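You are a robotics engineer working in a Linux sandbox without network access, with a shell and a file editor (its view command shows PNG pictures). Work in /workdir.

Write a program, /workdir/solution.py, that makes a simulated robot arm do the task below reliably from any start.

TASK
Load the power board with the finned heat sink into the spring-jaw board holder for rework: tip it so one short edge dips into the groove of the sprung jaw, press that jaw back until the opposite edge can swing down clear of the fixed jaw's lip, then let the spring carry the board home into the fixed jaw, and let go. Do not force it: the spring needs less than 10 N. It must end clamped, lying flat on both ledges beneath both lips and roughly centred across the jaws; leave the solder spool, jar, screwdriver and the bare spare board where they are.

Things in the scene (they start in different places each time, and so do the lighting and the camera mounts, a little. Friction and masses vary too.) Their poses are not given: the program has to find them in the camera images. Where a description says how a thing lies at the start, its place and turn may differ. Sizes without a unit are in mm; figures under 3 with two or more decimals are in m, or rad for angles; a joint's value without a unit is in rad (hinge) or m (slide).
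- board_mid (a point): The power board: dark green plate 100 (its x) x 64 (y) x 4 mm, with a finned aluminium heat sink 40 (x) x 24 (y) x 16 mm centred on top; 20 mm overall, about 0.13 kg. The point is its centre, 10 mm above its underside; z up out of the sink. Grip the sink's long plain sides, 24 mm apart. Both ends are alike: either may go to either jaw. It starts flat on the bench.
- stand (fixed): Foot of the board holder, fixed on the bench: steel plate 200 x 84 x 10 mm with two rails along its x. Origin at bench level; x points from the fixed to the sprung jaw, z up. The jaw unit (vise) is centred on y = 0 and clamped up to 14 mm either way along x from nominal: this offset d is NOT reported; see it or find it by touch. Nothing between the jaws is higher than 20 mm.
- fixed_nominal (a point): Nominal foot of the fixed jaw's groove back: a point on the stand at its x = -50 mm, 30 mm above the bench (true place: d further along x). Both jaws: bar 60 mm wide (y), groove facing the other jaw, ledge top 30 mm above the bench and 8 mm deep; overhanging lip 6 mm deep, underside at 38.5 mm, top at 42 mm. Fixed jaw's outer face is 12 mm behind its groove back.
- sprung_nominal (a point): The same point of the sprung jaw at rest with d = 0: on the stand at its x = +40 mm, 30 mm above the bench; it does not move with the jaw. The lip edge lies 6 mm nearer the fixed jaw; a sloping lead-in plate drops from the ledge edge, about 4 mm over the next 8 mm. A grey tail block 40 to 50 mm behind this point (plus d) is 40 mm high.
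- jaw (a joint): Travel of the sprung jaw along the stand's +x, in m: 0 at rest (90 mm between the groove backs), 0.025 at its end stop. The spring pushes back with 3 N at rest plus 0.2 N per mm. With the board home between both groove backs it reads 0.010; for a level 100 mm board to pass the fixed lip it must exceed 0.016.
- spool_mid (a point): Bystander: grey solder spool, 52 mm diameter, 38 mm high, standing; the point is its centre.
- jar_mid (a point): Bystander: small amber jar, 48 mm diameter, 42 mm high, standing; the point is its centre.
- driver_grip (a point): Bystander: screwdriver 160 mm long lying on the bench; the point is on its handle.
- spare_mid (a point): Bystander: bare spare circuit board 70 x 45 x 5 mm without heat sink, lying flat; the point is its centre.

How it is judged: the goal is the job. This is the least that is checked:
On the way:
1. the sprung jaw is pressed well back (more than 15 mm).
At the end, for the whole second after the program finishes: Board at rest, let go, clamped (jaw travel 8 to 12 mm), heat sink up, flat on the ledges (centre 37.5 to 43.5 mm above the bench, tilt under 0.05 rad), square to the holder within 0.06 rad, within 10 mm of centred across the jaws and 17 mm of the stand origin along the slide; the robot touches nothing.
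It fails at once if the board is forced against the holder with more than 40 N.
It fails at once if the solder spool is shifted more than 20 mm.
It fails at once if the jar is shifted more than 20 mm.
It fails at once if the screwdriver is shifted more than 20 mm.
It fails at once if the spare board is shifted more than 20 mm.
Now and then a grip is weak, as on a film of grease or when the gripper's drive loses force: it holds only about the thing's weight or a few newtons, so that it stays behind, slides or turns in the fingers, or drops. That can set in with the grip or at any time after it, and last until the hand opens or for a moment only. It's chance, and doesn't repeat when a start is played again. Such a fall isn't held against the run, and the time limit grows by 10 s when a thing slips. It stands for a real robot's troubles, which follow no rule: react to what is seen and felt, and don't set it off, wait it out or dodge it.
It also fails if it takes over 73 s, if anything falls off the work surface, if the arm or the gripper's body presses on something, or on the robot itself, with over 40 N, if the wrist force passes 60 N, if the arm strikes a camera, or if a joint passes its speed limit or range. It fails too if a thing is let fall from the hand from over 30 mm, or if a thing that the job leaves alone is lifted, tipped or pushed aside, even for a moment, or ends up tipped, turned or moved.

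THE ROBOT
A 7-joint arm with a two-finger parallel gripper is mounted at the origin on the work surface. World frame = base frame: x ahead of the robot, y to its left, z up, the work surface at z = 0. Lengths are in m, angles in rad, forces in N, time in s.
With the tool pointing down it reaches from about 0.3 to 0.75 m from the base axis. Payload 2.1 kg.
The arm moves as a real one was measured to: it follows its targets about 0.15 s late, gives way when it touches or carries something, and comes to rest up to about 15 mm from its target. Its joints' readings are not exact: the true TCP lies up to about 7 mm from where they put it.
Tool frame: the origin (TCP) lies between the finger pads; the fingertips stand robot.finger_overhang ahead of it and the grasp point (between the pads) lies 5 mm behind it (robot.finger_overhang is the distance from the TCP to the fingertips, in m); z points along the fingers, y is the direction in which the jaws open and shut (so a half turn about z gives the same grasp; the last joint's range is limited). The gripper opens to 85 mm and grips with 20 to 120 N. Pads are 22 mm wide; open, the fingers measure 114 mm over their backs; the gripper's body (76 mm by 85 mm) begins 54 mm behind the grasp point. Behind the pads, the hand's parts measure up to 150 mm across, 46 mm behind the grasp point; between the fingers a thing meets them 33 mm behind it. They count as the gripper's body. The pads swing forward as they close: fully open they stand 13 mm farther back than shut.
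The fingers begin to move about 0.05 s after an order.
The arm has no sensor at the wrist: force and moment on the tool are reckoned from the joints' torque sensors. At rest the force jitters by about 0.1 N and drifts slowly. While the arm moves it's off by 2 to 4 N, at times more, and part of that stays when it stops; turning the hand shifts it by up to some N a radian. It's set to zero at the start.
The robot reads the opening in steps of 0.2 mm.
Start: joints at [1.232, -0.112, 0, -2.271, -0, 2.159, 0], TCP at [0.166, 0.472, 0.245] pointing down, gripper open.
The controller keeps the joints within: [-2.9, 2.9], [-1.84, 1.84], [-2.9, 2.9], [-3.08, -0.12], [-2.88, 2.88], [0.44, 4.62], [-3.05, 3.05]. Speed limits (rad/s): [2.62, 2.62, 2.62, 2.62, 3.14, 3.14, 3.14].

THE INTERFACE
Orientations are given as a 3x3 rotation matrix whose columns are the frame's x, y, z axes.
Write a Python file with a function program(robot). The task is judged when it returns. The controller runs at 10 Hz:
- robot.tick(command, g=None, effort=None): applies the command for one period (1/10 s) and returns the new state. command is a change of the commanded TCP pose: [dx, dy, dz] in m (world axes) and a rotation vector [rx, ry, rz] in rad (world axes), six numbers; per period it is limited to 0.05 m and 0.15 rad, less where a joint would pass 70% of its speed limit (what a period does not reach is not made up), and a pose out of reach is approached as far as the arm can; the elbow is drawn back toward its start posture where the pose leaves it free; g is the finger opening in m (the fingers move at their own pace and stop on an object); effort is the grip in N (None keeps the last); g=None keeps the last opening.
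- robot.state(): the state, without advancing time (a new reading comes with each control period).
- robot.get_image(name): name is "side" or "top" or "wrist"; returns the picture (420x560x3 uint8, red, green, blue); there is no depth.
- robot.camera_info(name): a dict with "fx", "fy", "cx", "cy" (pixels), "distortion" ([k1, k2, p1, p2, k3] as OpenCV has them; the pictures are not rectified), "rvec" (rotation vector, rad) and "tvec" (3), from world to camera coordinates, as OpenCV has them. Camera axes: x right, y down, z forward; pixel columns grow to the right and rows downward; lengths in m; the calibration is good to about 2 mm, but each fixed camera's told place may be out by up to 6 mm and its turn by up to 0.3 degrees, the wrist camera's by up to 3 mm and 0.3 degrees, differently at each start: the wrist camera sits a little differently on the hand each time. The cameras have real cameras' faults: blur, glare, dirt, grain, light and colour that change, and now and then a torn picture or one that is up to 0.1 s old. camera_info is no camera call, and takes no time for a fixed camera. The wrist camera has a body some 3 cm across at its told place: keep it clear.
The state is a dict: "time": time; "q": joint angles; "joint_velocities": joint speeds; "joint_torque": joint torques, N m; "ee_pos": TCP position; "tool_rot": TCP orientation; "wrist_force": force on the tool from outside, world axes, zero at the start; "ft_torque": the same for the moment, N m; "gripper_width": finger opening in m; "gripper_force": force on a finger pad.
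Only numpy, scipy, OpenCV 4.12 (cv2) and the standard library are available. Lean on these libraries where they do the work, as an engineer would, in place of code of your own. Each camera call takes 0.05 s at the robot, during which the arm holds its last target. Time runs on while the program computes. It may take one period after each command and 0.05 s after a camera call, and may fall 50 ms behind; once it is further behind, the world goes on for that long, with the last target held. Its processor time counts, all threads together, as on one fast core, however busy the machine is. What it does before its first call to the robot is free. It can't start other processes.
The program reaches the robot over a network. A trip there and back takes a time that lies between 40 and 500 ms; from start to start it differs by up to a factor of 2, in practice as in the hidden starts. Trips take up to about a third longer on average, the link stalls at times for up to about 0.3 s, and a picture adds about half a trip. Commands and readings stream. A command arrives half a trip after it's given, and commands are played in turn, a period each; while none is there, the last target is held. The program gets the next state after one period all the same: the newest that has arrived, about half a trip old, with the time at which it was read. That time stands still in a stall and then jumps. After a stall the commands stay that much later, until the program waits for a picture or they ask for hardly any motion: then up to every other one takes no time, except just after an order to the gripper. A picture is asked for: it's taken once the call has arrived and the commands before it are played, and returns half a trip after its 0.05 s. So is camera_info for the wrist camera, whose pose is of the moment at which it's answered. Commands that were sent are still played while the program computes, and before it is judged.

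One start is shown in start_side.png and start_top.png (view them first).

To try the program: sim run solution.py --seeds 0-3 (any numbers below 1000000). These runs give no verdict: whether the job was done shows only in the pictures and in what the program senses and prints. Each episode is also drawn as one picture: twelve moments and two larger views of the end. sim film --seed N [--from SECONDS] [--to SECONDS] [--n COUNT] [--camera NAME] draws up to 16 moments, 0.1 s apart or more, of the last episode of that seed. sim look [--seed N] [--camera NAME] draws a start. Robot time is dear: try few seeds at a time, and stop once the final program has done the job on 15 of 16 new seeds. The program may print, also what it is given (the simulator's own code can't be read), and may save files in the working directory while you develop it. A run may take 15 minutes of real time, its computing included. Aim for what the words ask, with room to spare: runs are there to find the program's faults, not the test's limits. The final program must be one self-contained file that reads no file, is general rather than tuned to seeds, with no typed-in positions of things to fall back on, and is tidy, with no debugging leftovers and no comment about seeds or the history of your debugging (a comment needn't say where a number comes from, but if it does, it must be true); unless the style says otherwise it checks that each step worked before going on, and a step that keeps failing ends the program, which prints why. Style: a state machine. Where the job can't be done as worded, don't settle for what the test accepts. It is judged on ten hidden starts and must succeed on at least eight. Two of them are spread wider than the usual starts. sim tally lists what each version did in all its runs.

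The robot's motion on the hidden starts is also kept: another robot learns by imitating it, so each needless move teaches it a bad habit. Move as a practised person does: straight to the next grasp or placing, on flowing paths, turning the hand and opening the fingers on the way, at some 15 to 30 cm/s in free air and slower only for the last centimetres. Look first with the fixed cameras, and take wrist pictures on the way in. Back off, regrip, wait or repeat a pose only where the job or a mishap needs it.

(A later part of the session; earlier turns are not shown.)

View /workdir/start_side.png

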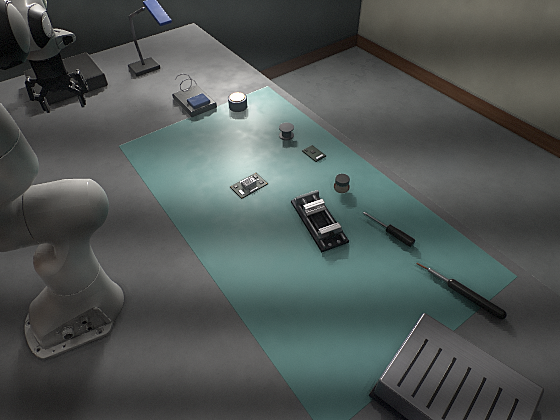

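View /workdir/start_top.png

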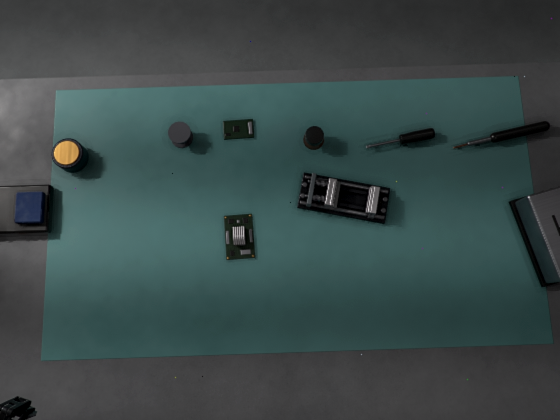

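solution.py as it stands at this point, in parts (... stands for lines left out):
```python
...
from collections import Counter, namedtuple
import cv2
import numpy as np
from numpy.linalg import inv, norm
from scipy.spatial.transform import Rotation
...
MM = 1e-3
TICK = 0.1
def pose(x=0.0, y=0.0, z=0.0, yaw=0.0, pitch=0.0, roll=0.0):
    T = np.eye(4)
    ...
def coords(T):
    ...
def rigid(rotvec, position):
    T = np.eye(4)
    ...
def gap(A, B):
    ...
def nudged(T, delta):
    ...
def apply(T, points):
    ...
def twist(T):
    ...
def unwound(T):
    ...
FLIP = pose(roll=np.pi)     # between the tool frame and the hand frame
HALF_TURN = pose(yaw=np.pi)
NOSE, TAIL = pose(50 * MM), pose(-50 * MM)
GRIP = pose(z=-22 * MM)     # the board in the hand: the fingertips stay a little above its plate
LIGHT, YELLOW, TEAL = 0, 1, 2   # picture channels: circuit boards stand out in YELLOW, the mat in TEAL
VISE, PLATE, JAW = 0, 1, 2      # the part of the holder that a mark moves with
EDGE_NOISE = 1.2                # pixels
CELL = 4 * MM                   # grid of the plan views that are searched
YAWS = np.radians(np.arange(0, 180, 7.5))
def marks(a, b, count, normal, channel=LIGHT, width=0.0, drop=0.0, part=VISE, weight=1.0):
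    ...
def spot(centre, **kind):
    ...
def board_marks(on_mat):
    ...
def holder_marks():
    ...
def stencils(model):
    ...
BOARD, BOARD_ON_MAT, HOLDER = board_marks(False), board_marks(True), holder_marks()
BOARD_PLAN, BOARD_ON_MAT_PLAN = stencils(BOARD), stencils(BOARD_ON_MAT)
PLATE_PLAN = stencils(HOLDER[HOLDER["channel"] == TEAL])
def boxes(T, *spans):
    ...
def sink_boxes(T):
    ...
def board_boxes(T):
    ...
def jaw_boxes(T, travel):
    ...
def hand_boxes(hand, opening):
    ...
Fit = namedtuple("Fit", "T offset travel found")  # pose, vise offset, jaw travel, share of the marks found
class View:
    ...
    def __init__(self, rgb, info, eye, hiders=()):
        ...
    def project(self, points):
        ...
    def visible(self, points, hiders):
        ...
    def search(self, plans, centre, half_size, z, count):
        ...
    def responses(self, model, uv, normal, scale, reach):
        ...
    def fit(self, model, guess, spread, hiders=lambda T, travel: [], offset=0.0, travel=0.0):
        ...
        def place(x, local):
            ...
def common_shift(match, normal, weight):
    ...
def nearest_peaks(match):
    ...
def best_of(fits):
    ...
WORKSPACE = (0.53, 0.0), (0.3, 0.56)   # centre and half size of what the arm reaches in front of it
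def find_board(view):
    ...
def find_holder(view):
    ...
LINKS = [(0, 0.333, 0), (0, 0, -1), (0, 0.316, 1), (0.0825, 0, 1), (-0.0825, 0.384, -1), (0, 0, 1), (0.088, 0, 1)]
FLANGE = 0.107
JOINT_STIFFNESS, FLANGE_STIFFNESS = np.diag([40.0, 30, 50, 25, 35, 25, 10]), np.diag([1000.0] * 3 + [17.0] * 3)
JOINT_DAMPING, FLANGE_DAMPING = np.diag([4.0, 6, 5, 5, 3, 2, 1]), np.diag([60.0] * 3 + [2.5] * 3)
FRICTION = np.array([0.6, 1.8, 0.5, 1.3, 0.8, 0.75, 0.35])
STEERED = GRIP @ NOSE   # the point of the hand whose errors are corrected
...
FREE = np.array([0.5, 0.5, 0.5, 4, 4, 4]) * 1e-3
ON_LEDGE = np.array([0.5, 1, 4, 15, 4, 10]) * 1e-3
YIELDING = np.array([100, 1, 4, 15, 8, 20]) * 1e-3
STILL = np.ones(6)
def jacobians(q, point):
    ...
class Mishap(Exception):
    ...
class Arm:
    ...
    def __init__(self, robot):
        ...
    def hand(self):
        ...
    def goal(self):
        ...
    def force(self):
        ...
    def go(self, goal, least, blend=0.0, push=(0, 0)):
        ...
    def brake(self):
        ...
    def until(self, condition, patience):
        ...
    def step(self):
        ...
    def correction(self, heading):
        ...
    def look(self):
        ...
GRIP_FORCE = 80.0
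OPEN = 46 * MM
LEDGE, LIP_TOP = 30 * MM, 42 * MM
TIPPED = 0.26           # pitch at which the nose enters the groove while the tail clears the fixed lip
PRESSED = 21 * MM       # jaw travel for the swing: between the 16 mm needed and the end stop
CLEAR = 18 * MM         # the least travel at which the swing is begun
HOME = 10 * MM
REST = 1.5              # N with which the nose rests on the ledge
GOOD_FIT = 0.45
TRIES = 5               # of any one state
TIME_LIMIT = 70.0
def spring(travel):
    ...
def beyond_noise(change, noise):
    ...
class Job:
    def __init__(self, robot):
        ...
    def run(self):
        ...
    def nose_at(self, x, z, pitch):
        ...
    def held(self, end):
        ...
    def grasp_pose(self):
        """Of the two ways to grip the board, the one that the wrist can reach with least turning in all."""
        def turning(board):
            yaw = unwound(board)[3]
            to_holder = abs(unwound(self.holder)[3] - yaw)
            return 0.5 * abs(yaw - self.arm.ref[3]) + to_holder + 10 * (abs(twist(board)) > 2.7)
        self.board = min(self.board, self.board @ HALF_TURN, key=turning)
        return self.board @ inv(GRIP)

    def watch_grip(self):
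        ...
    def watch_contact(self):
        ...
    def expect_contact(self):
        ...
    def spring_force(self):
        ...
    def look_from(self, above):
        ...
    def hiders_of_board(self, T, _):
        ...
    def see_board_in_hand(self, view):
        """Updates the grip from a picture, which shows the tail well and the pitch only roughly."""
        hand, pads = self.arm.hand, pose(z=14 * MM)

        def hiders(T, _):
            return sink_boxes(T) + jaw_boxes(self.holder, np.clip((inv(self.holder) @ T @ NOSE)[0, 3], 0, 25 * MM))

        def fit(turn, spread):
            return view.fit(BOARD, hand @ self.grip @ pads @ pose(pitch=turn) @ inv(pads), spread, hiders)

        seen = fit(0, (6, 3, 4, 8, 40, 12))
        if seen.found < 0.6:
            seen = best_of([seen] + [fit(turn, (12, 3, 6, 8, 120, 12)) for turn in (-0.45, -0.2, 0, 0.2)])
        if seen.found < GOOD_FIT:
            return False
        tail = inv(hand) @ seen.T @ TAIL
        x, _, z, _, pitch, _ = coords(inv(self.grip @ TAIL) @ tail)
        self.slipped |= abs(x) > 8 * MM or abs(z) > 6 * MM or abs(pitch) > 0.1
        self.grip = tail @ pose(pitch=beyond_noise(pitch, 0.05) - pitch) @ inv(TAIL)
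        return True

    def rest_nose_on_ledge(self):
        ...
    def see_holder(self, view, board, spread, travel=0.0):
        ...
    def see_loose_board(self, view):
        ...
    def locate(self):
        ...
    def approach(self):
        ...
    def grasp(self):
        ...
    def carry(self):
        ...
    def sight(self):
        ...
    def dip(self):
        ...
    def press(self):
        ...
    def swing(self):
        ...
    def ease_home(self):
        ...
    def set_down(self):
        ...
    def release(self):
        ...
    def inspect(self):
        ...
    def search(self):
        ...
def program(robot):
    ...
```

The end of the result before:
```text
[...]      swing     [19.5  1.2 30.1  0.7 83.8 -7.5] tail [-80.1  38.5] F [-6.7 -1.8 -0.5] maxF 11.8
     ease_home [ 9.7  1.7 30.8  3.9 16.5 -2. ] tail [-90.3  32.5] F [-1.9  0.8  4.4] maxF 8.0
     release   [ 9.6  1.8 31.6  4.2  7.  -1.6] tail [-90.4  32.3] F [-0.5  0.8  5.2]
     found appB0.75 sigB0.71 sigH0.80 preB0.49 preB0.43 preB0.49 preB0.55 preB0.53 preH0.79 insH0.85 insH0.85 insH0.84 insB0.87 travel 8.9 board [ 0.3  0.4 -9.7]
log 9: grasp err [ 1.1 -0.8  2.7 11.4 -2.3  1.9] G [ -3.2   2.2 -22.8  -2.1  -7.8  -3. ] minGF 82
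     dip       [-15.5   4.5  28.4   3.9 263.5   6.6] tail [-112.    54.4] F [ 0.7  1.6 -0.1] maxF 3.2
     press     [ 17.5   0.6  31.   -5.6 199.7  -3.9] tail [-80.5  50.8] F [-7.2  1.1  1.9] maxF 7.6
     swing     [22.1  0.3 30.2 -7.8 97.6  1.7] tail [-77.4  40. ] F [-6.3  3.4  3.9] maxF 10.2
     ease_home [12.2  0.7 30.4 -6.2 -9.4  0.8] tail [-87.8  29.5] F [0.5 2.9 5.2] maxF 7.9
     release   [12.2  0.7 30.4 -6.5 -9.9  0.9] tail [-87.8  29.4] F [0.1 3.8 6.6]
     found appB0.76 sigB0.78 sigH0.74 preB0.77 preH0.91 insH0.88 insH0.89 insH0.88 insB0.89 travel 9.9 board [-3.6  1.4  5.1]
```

```bash
cd /workdir; python3 show.py tT 7 | grep -E "^(grasp|carry)" | head -28 | cut -c1-170; python3 show.py f 8 9| grep -v locate
```

View /workdir/m.png

```text
grasp 3.6 [406.7 238.4  72. ] err [-0.9 -1.  -2.9 12.4 -0.9 -6. ] b [-0.1  0.4  0.8  0.9  0.  -3.4] [ 3.3 -1.8 -0.3] 46.0 0
grasp 3.68 [407.6 239.2  69.6] err [-1.9 -1.6 -0.5  9.  -0.5 -5.9] b [-0.1  0.4  1.4  1.3  0.  -5.7] [ 3.4 -2.4 -0.1] 46.0 0
grasp 3.81 [408.6 239.9  63.4] err [-2.6 -2.8  5.7  4.6 -0.2 -5.9] b [-0.1  0.4  1.7  1.5  0.1 -7.1] [ 3.  -3.  -0.3] 46.0 0
grasp 3.91 [409.  240.3  54.5] err [-2.3 -2.6 15.1  2.6 -1.2 -4.7] b [-0.1  0.4  1.8  1.5  0.1 -7.5] [ 3.2 -2.8 -0.1] 46.0 0
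grasp 4.0 [409.  240.3  44.4] err [-1.5 -1.6 25.9  2.6 -2.7 -3.3] b [-0.1  0.4  1.8  1.5  0.1 -7.7] [ 3.  -2.8  0.4] 46.0 0
grasp 4.11 [409.  240.3  34.2] err [-1.4 -0.9 35.6  3.6 -2.  -2.8] b [-0.1  0.4  1.8  1.5  0.1 -7.7] [ 3.5 -2.7  1.5] 46.0 0
grasp 4.2 [409.1 240.3  25.4] err [-1.7 -0.5 40.9  4.3 -0.4 -4.2] b [-0.1  0.4  1.8  1.5  0.1 -7.7] [ 3.  -2.3  1. ] 46.0 0
grasp 4.31 [409.1 240.3  19.1] err [-2.1 -0.4 38.   1.7  0.2 -5.6] b [-0.1  0.4  1.3  1.5  0.1 -7.7] [ 4.2 -1.8  1.8] 46.0 0
grasp 4.41 [409.1 240.3  16.7] err [-2.6 -0.6 28.8 -2.7  0.8 -7.7] b [-0.1  0.4  0.8  1.8  0.1 -7.7] [ 5.  -1.3  1.8] 46.0 0
grasp 4.51 [409.1 240.3  16.7] err [-2.8 -0.7 16.9 -6.6  1.1 -9.6] b [-0.1  0.4  0.5  2.3  0.1 -7.7] [ 3.8 -1.7  0.5] 46.0 0
grasp 4.61 [409.1 240.3  16.7] err [ -2.4  -0.6   6.8  -8.3   1.2 -10.8] b [-0.1  0.4  0.4  3.2  0.1 -7.2] [ 3.9 -1.9  0.1] 46.0 0
grasp 4.71 [409.1 240.3  16.7] err [ -1.7  -0.4  -0.3  -9.1   1.3 -11.3] b [-0.1  0.4  0.4  3.2  0.1 -7.2] [ 3.8 -1.6  0.7] 46.0 0
grasp 4.81 [409.1 240.3  16.7] err [ 0.8  1.3  0.1 -9.7 -2.5 -7.3] b [-0.1  0.4  0.4  3.2  0.1 -7.2] [ 4.6 -1.7  0.5] 46.0 0
grasp 4.91 [409.1 240.3  16.7] err [  0.6   1.1  -0.3 -10.8  -0.9  -6.4] b [-0.1  0.4  0.4  3.2  0.1 -7.2] [ 3.3 -1.9 -0.3] 46.0 0
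grasp 5.01 [409.1 240.3  16.7] err [  1.7   1.5   0.7 -12.   -2.6  -3.8] b [-0.1  0.4  0.4  3.2  0.1 -7.2] [ 3.2 -2.   9.4] 35.3 4
grasp 5.11 [409.1 240.3  16.7] err [  3.4   2.    2.1 -13.   -5.6  -0.7] b [-0.1  0.4  0.4  3.2  0.1 -7.2] [5.3 0.  0.4] 22.0 82
carry 5.2 [409.1 240.3  20.6] err [  3.3   2.2  -1.9 -13.3  -4.9   0.3] b [-0.1  0.4  0.4  3.2  0.1 -7.2] [ 3.  -2.4 10. ] 22.0 83
carry 5.31 [409.1 240.3  30.7] err [  3.3   2.1 -12.  -14.   -4.4   1.2] b [-0.1  0.4  0.4  3.2  0.1 -7.2] [ 3.7 -2.6 10. ] 22.0 83
carry 5.41 [409.1 240.3  44.4] err [  3.3   2.2 -25.7 -14.7  -4.    2.1] b [-0.1  0.4  0.4  3.2  0.1 -7.2] [ 4.1 -2.4  9.9] 22.0 83
carry 5.51 [409.8 237.9  59.4] err [  2.8   4.5 -40.5 -22.6  -5.3   3. ] b [-0.5  0.4  0.4  3.2  0.1 -3.7] [ 4.9 -3.   3.1] 22.0 82
carry 5.61 [411.9 231.2  73.1] err [  1.7  11.6 -53.6 -41.  -10.7   3.1] b [-0.5  0.4  0.4  3.2  0.1 -2.1] [ 4.2 -2.8 -2.6] 22.0 81
carry 5.71 [415.2 220.4  83.2] err [  0.7  23.2 -58.4 -64.8 -20.3   2.9] b [-0.5  0.4  0.5  3.1  0.3 -1.8] [ 5.  -3.8 -2.4] 22.0 81
carry 5.8 [419.6 206.1  87.2] err [   0.6   39.5  -50.7 -102.4  -29.9    5.4] b [-0.5  0.4  1.   3.1  0.4 -1.8] [ 2.9 -3.  -4. ] 22.0 81
carry 5.9 [425.  188.7  87.4] err [   1.9   57.2  -32.8 -149.7  -39.4    9.5] b [-0.5  0.4  1.4  3.1  0.4 -1.8] [ 4.2 -0.2 -2.1] 22.0 81
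carry 6.01 [431.2 168.5  87.5] err [   4.1   70.3  -13.4 -196.9  -46.7   13.9] b [-0.5  0.4  1.8  3.1  0.4 -1.8] [ 1.9  1.  -1.5] 22.0 81
carry 6.1 [438.1 146.   87.7] err [   7.7   80.4   -1.2 -239.5  -53.3   19.4] b [-0.5  0.2  1.8  3.1  0.4 -1.8] [ 1.5 -0.2  0.3] 22.0 81
carry 6.2 [445.6 121.6  87.8] err [  12.4   87.1    5.1 -273.1  -58.5   25.1] b [-0.4  0.   1.8  3.1  0.4 -1.3] [ 3.3 -0.2  0.3] 22.0 81
carry 6.31 [453.6  95.8  88. ] err [  18.5   91.2    4.9 -295.8  -61.1   29.3] b [-0.4  0.   1.8  3.1  0.4 -0.9] [ 3.3  0.1 -0.9] 22.0 81
== log 8
  approach BOARD_ON_MAT v 17 d [ 7.3 -2.  -1.7 16.7  1.  -0.6] [0. 0.] 0.75 inhand [  3.8   0.2 -70.1  16.4  10.8   8.6]
  sight BOARD v 2 d [-2.5  2.2  2.4 -1.4 10.7  0.2] [0. 0.] 0.71 inhand [ -1.5   2.2 -18.7  -1.4   7.6   0.2]
  sight HOLDER v 2 d [-8.1  5.9  1.8  2.1  0.4 -0.8] [13.8  0. ] 0.8
  press BOARD v 1 d [ 0.6  0.4 -0.7  7.  -0.5 -1.1] [0. 0.] 0.49 inhand [ -1.    2.5 -18.9   5.5  -3.2  -0.9]
  press BOARD v 1 d [ -3.5   0.2   4.3   6.1 269.2   0.9] [0. 0.] 0.43 inhand [  -0.4    2.4  -14.4    4.5 -183.5   -1.6]
  press BOARD v 1 d [ -1.7   0.2   0.6   4.3 137.1  -0.6] [0. 0.] 0.49 inhand [ -0.5   2.3 -17.6   2.8 -65.6  -1.3]
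  press BOARD v 1 d [ 0.4  0.8 -3.1 14.  56.2 -1.2] [0. 0.] 0.55 inhand [ -1.1   3.  -21.3  12.5  53.5  -1.1]
  press BOARD v 1 d [   3.6    0.7   -3.5   13.2 -113.5   -3.4] [0. 0.] 0.53 inhand [ -1.5   2.9 -22.   11.7  83.8  -0.6]
  press HOLDER v 1 d [ 1.9  1.7  0.9  2.5  0.4 -0.2] [14. 21.] 0.79
  inspect HOLDER v 11 d [ -3.1   0.3  -0.1 -11.5   0.1  -0.7] [13.8  8.7] 0.85
  inspect HOLDER v 11 d [ -3.2   0.3  -0.2 -11.5   0.   -0.6] [13.8  8.9] 0.85
  inspect HOLDER v 11 d [ -3.2   0.3  -0.3 -11.6  -0.   -0.6] [13.8  9.1] 0.84
  inspect BOARD v 11 d [ 0.1  0.3  0.4 -9.7  0.8 -1.3] [0. 0.] 0.87 inhand [-33.6  -0.6 -84.9 -36.6  10.7  -6.7]
== log 9
  approach BOARD_ON_MAT v 12 d [-5.7 -0.7 -5.3  7.5  2.1  2.2] [0. 0.] 0.76 inhand [ -5.8  -0.3 -73.6  14.1   6.3  -1.4]
  sight BOARD v 15 d [ -2.7   2.2   3.5   0.6 -37.4  -1.7] [0. 0.] 0.78 inhand [ -3.8   2.2 -21.2   0.6 -35.1  -1.7]
  sight HOLDER v 15 d [ 3.1 -1.1  1.1 -1.   0.  -0.3] [-10.2   0. ] 0.74
  press BOARD v 1 d [ 0.5 -0.   0.2 -2.7 -8.1 -1.4] [0. 0.] 0.77 inhand [ -3.2   2.2 -22.2  -2.1 -19.2  -3. ]
  press HOLDER v 1 d [-0.2  0.4 -0.9  5.4 -0.1  0.3] [-10.5  21. ] 0.91
  inspect HOLDER v 12 d [ 0.  -0.6 -1.4 -3.7 -0.2 -0.2] [-9.6  9.7] 0.88
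  inspect HOLDER v 12 d [-0.  -0.6 -1.6 -3.6 -0.2 -0.2] [-9.7  9.9] 0.89
  inspect HOLDER v 12 d [-0.1 -0.6 -1.7 -3.4 -0.3 -0.2] [-9.7 10.2] 0.88
  inspect BOARD v 12 d [-0.  -3.6  1.4  5.1  2.7  0.8] [0. 0.] 0.89 inhand [-28.4  -4.9 -86.7  -6.4  11.1   5.5]
```

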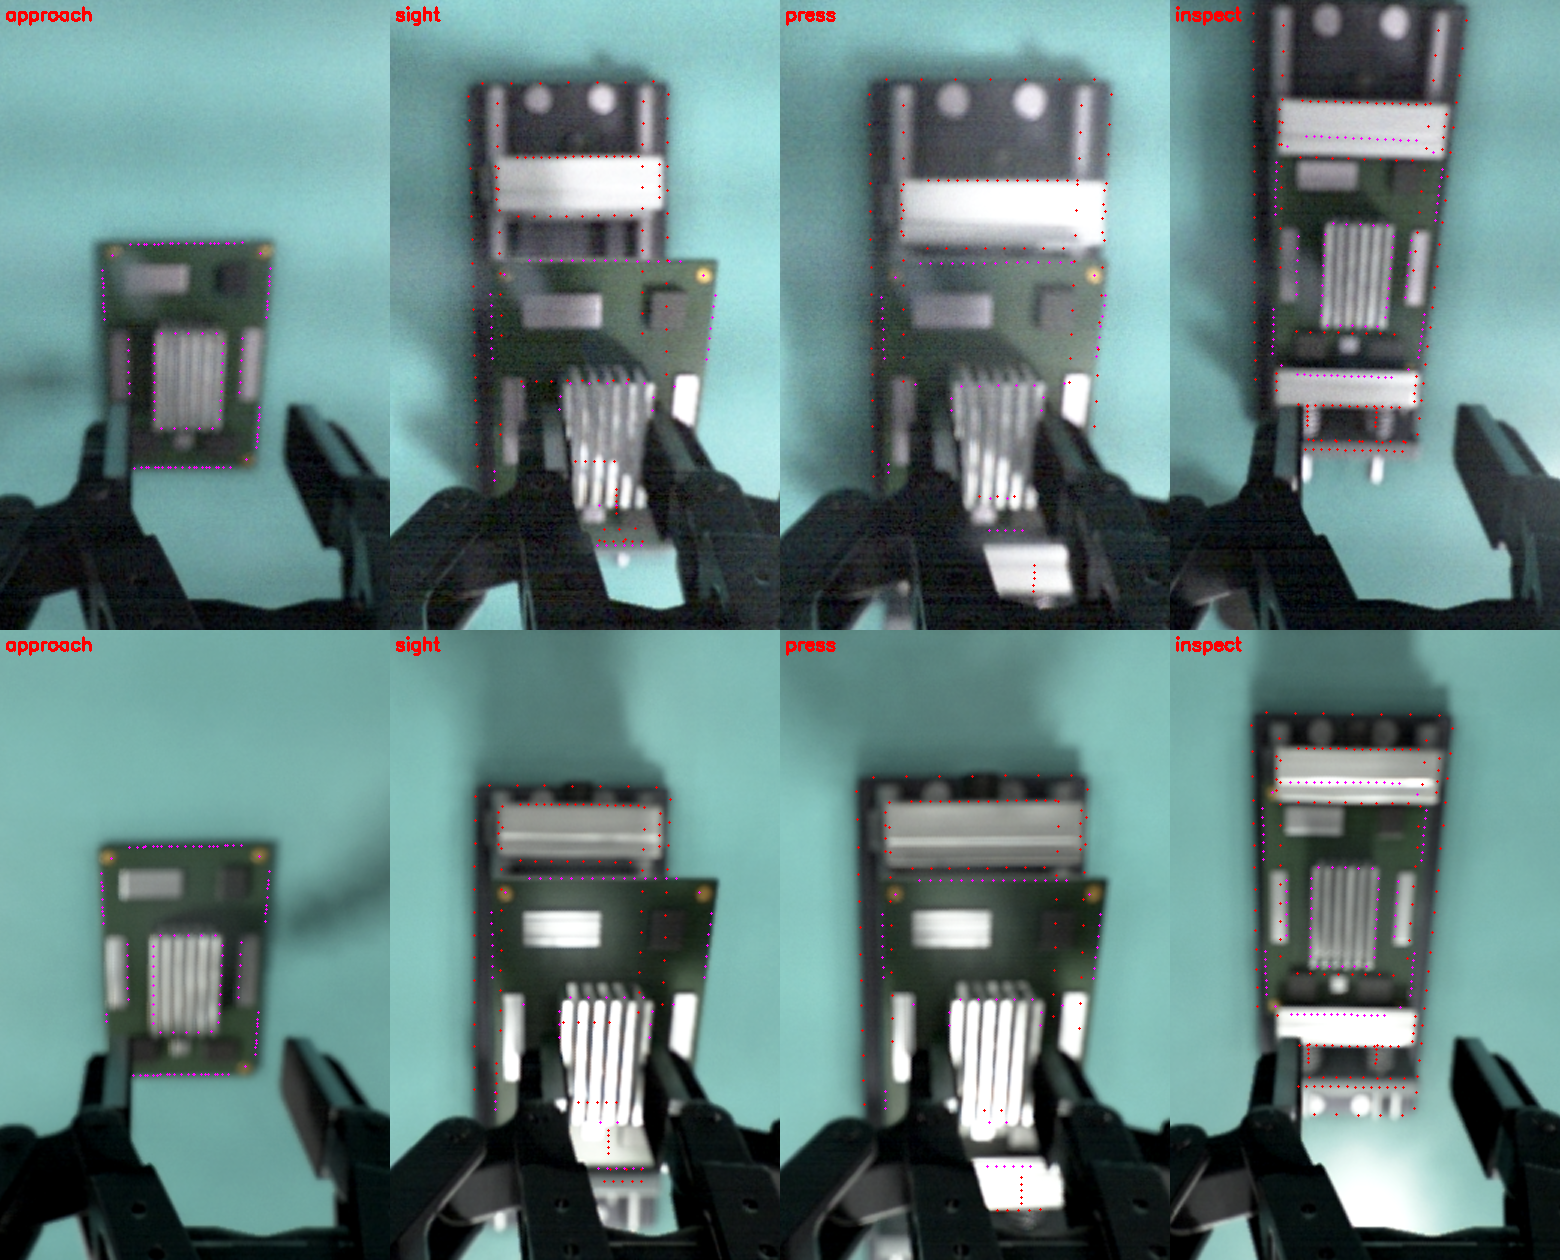

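```bash
cd /workdir; python3 - <<'E'
s=open('solution.py').read()
def rep(a,b):
    global s
    assert s.count(a)==1,(s.count(a),a)
    s=s.replace(a,b)
rep('''        return self.board @ inv(GRIP)
''','''        return pose(z=-self.holder[2, 3] / 2) @ self.board @ inv(GRIP)  # camera and joints each get half a say in height
''')
rep('''            seen = best_of([seen] + [fit(turn, (12, 3, 6, 8, 120, 12)) for turn in (-0.45, -0.2, 0, 0.2)])
''','''            turned = best_of(fit(turn, (12, 3, 6, 8, 120, 12)) for turn in (-0.45, -0.2, 0, 0.2))
            seen = turned if turned.found > seen.found + 0.12 else seen
''')
open('solution.py','w').write(s)
E
cat > sab.sh <<'E'
# usage: sab.sh name tag start_tick n_ticks(0=until open) opening seed
cat solution.py wrap.txt > dev_$1.py
cat >> dev_$1.py <<F
_S={'n':0,'on':None,'done':False}
def _sabotage(s,j,g,e):
    if _S['done']: return g,e
    if _S['on'] is None:
        if _cur[0]=='$2': _S['n']+=1
        if _S['n']>$3: _S['on']=0;print('sabotage at',j.arm.state['time'])
        else: return g,e
    _S['on']+=1
    if (g or 0)>0.03 or ($4 and _S['on']>$4): _S['done']=True;return g,e
    return $5,e
F
sim run dev_$1.py --seeds $6
E
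(bash sab.sh A carry 1 5 0.028 8; bash sab.sh B carry 11 4 0.028 9; bash sab.sh C dip 1 4 0.028 10; bash sab.sh D press 7 0 0.0243 12) 2>&1
```

```text
seed 8: ran (23.69 s, 0.64 s of it while the program computed)
  peaks (forces smoothed over 0.04 s; joint_speed as a share of its limit): {'wrist_N': 7.29, 'joint_speed': 0.34}
  printed:
    sabotage at 5.4417
    6.3 s: the board slipped from the fingers; next: search.
    The board is clamped in the holder.
    log 10 lag 4.000314605745481 locate@0.0 approach@0.0 grasp@3.7 carry@5.3 search@6.3 approach@7.9 grasp@9.3 carry@11.0 sight@13.7 dip@14.2 press@15.7 swing@18.2 ease_home@19.2 release@20.4 inspect@20.8
seed 8 drawn, picture: /workdir/pics/film_15_8.png
1 run
seed 9: ran (25.0 s, 1.07 s of it while the program computed)
  peaks (forces smoothed over 0.04 s; joint_speed as a share of its limit): {'wrist_N': 7.48, 'joint_speed': 0.4}
  printed:
    sabotage at 7.225
    8.2 s: the board slipped from the fingers; next: inspect.
    9.7 s: the board is not seated in the holder; next: approach.
    The board is clamped in the holder.
    log 11 lag 3.372263171808613 locate@0.0 approach@0.0 grasp@4.5 carry@6.1 sight@7.7 inspect@8.2 approach@9.7 grasp@11.2 carry@12.8 sight@15.2 dip@15.8 press@17.2 swing@19.6 ease_home@20.6 release@21.7 inspect@22.1
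seed 9 drawn, picture: /workdir/pics/film_16_9.png
1 run
seed 10: ran (24.67 s, 0.76 s of it while the program computed)
  peaks (forces smoothed over 0.04 s; joint_speed as a share of its limit): {'wrist_N': 9.27, 'joint_speed': 0.68}
  printed:
    sabotage at 8.1417
    8.9 s: the board slipped from the fingers; next: inspect.
    10.3 s: the board is not seated in the holder; next: grasp.
    The board is clamped in the holder.
    log 12 lag 3.0010080321938304 locate@0.0 approach@0.0 grasp@3.7 carry@5.3 sight@7.6 dip@8.0 inspect@8.9 grasp@10.3 carry@12.2 sight@15.1 dip@15.6 press@17.1 swing@19.4 ease_home@20.4 release@21.5 inspect@21.9
seed 10 drawn, picture: /workdir/pics/film_17_10.png
1 run
seed 12: ran (43.48 s, 1.91 s of it while the program computed)
  peaks (forces smoothed over 0.04 s; joint_speed as a share of its limit): {'wrist_N': 19.79, 'joint_speed': 0.42}
  printed:
    sabotage at 9.5833
    14.8 s: the board is not seated in the holder; next: grasp.
    22.9 s: the board is not seated in the holder; next: grasp.
    30.6 s: the board is not seated in the holder; next: grasp.
    33.6 s: the board met more resistance than the spring gives; next: set_down.
    36.2 s: the board is not seated in the holder; next: grasp.
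    39.4 s: the board met more resistance than the spring gives; next: set_down.
    41.8 s: the board is not seated in the holder; next: grasp.
    Giving up at 'grasp': the board is not seated in the holder.
    log 13 lag 3.0000157775382035 locate@0.0 approach@0.0 grasp@3.7 carry@5.1 sight@7.0 dip@7.4 press@8.9 swing@10.5 ease_home@11.5 release@13.2 inspect@13.5 grasp@14.8 press@16.5 swing@18.7 ease_home@19.6 release@21.3 inspect@21.6 grasp@22.9 press@24.6 swing@26.4 ease_home@27.3 release@29.0 inspect@29.3 grasp@30.6 press@32.3 set_down@33.6 release@34.4 inspect@34.8 grasp@36.2 press@38.0 set_down@39.4 release@40.2 inspect@40.5
seed 12 drawn, picture: /workdir/pics/film_18_12.png
1 run
```

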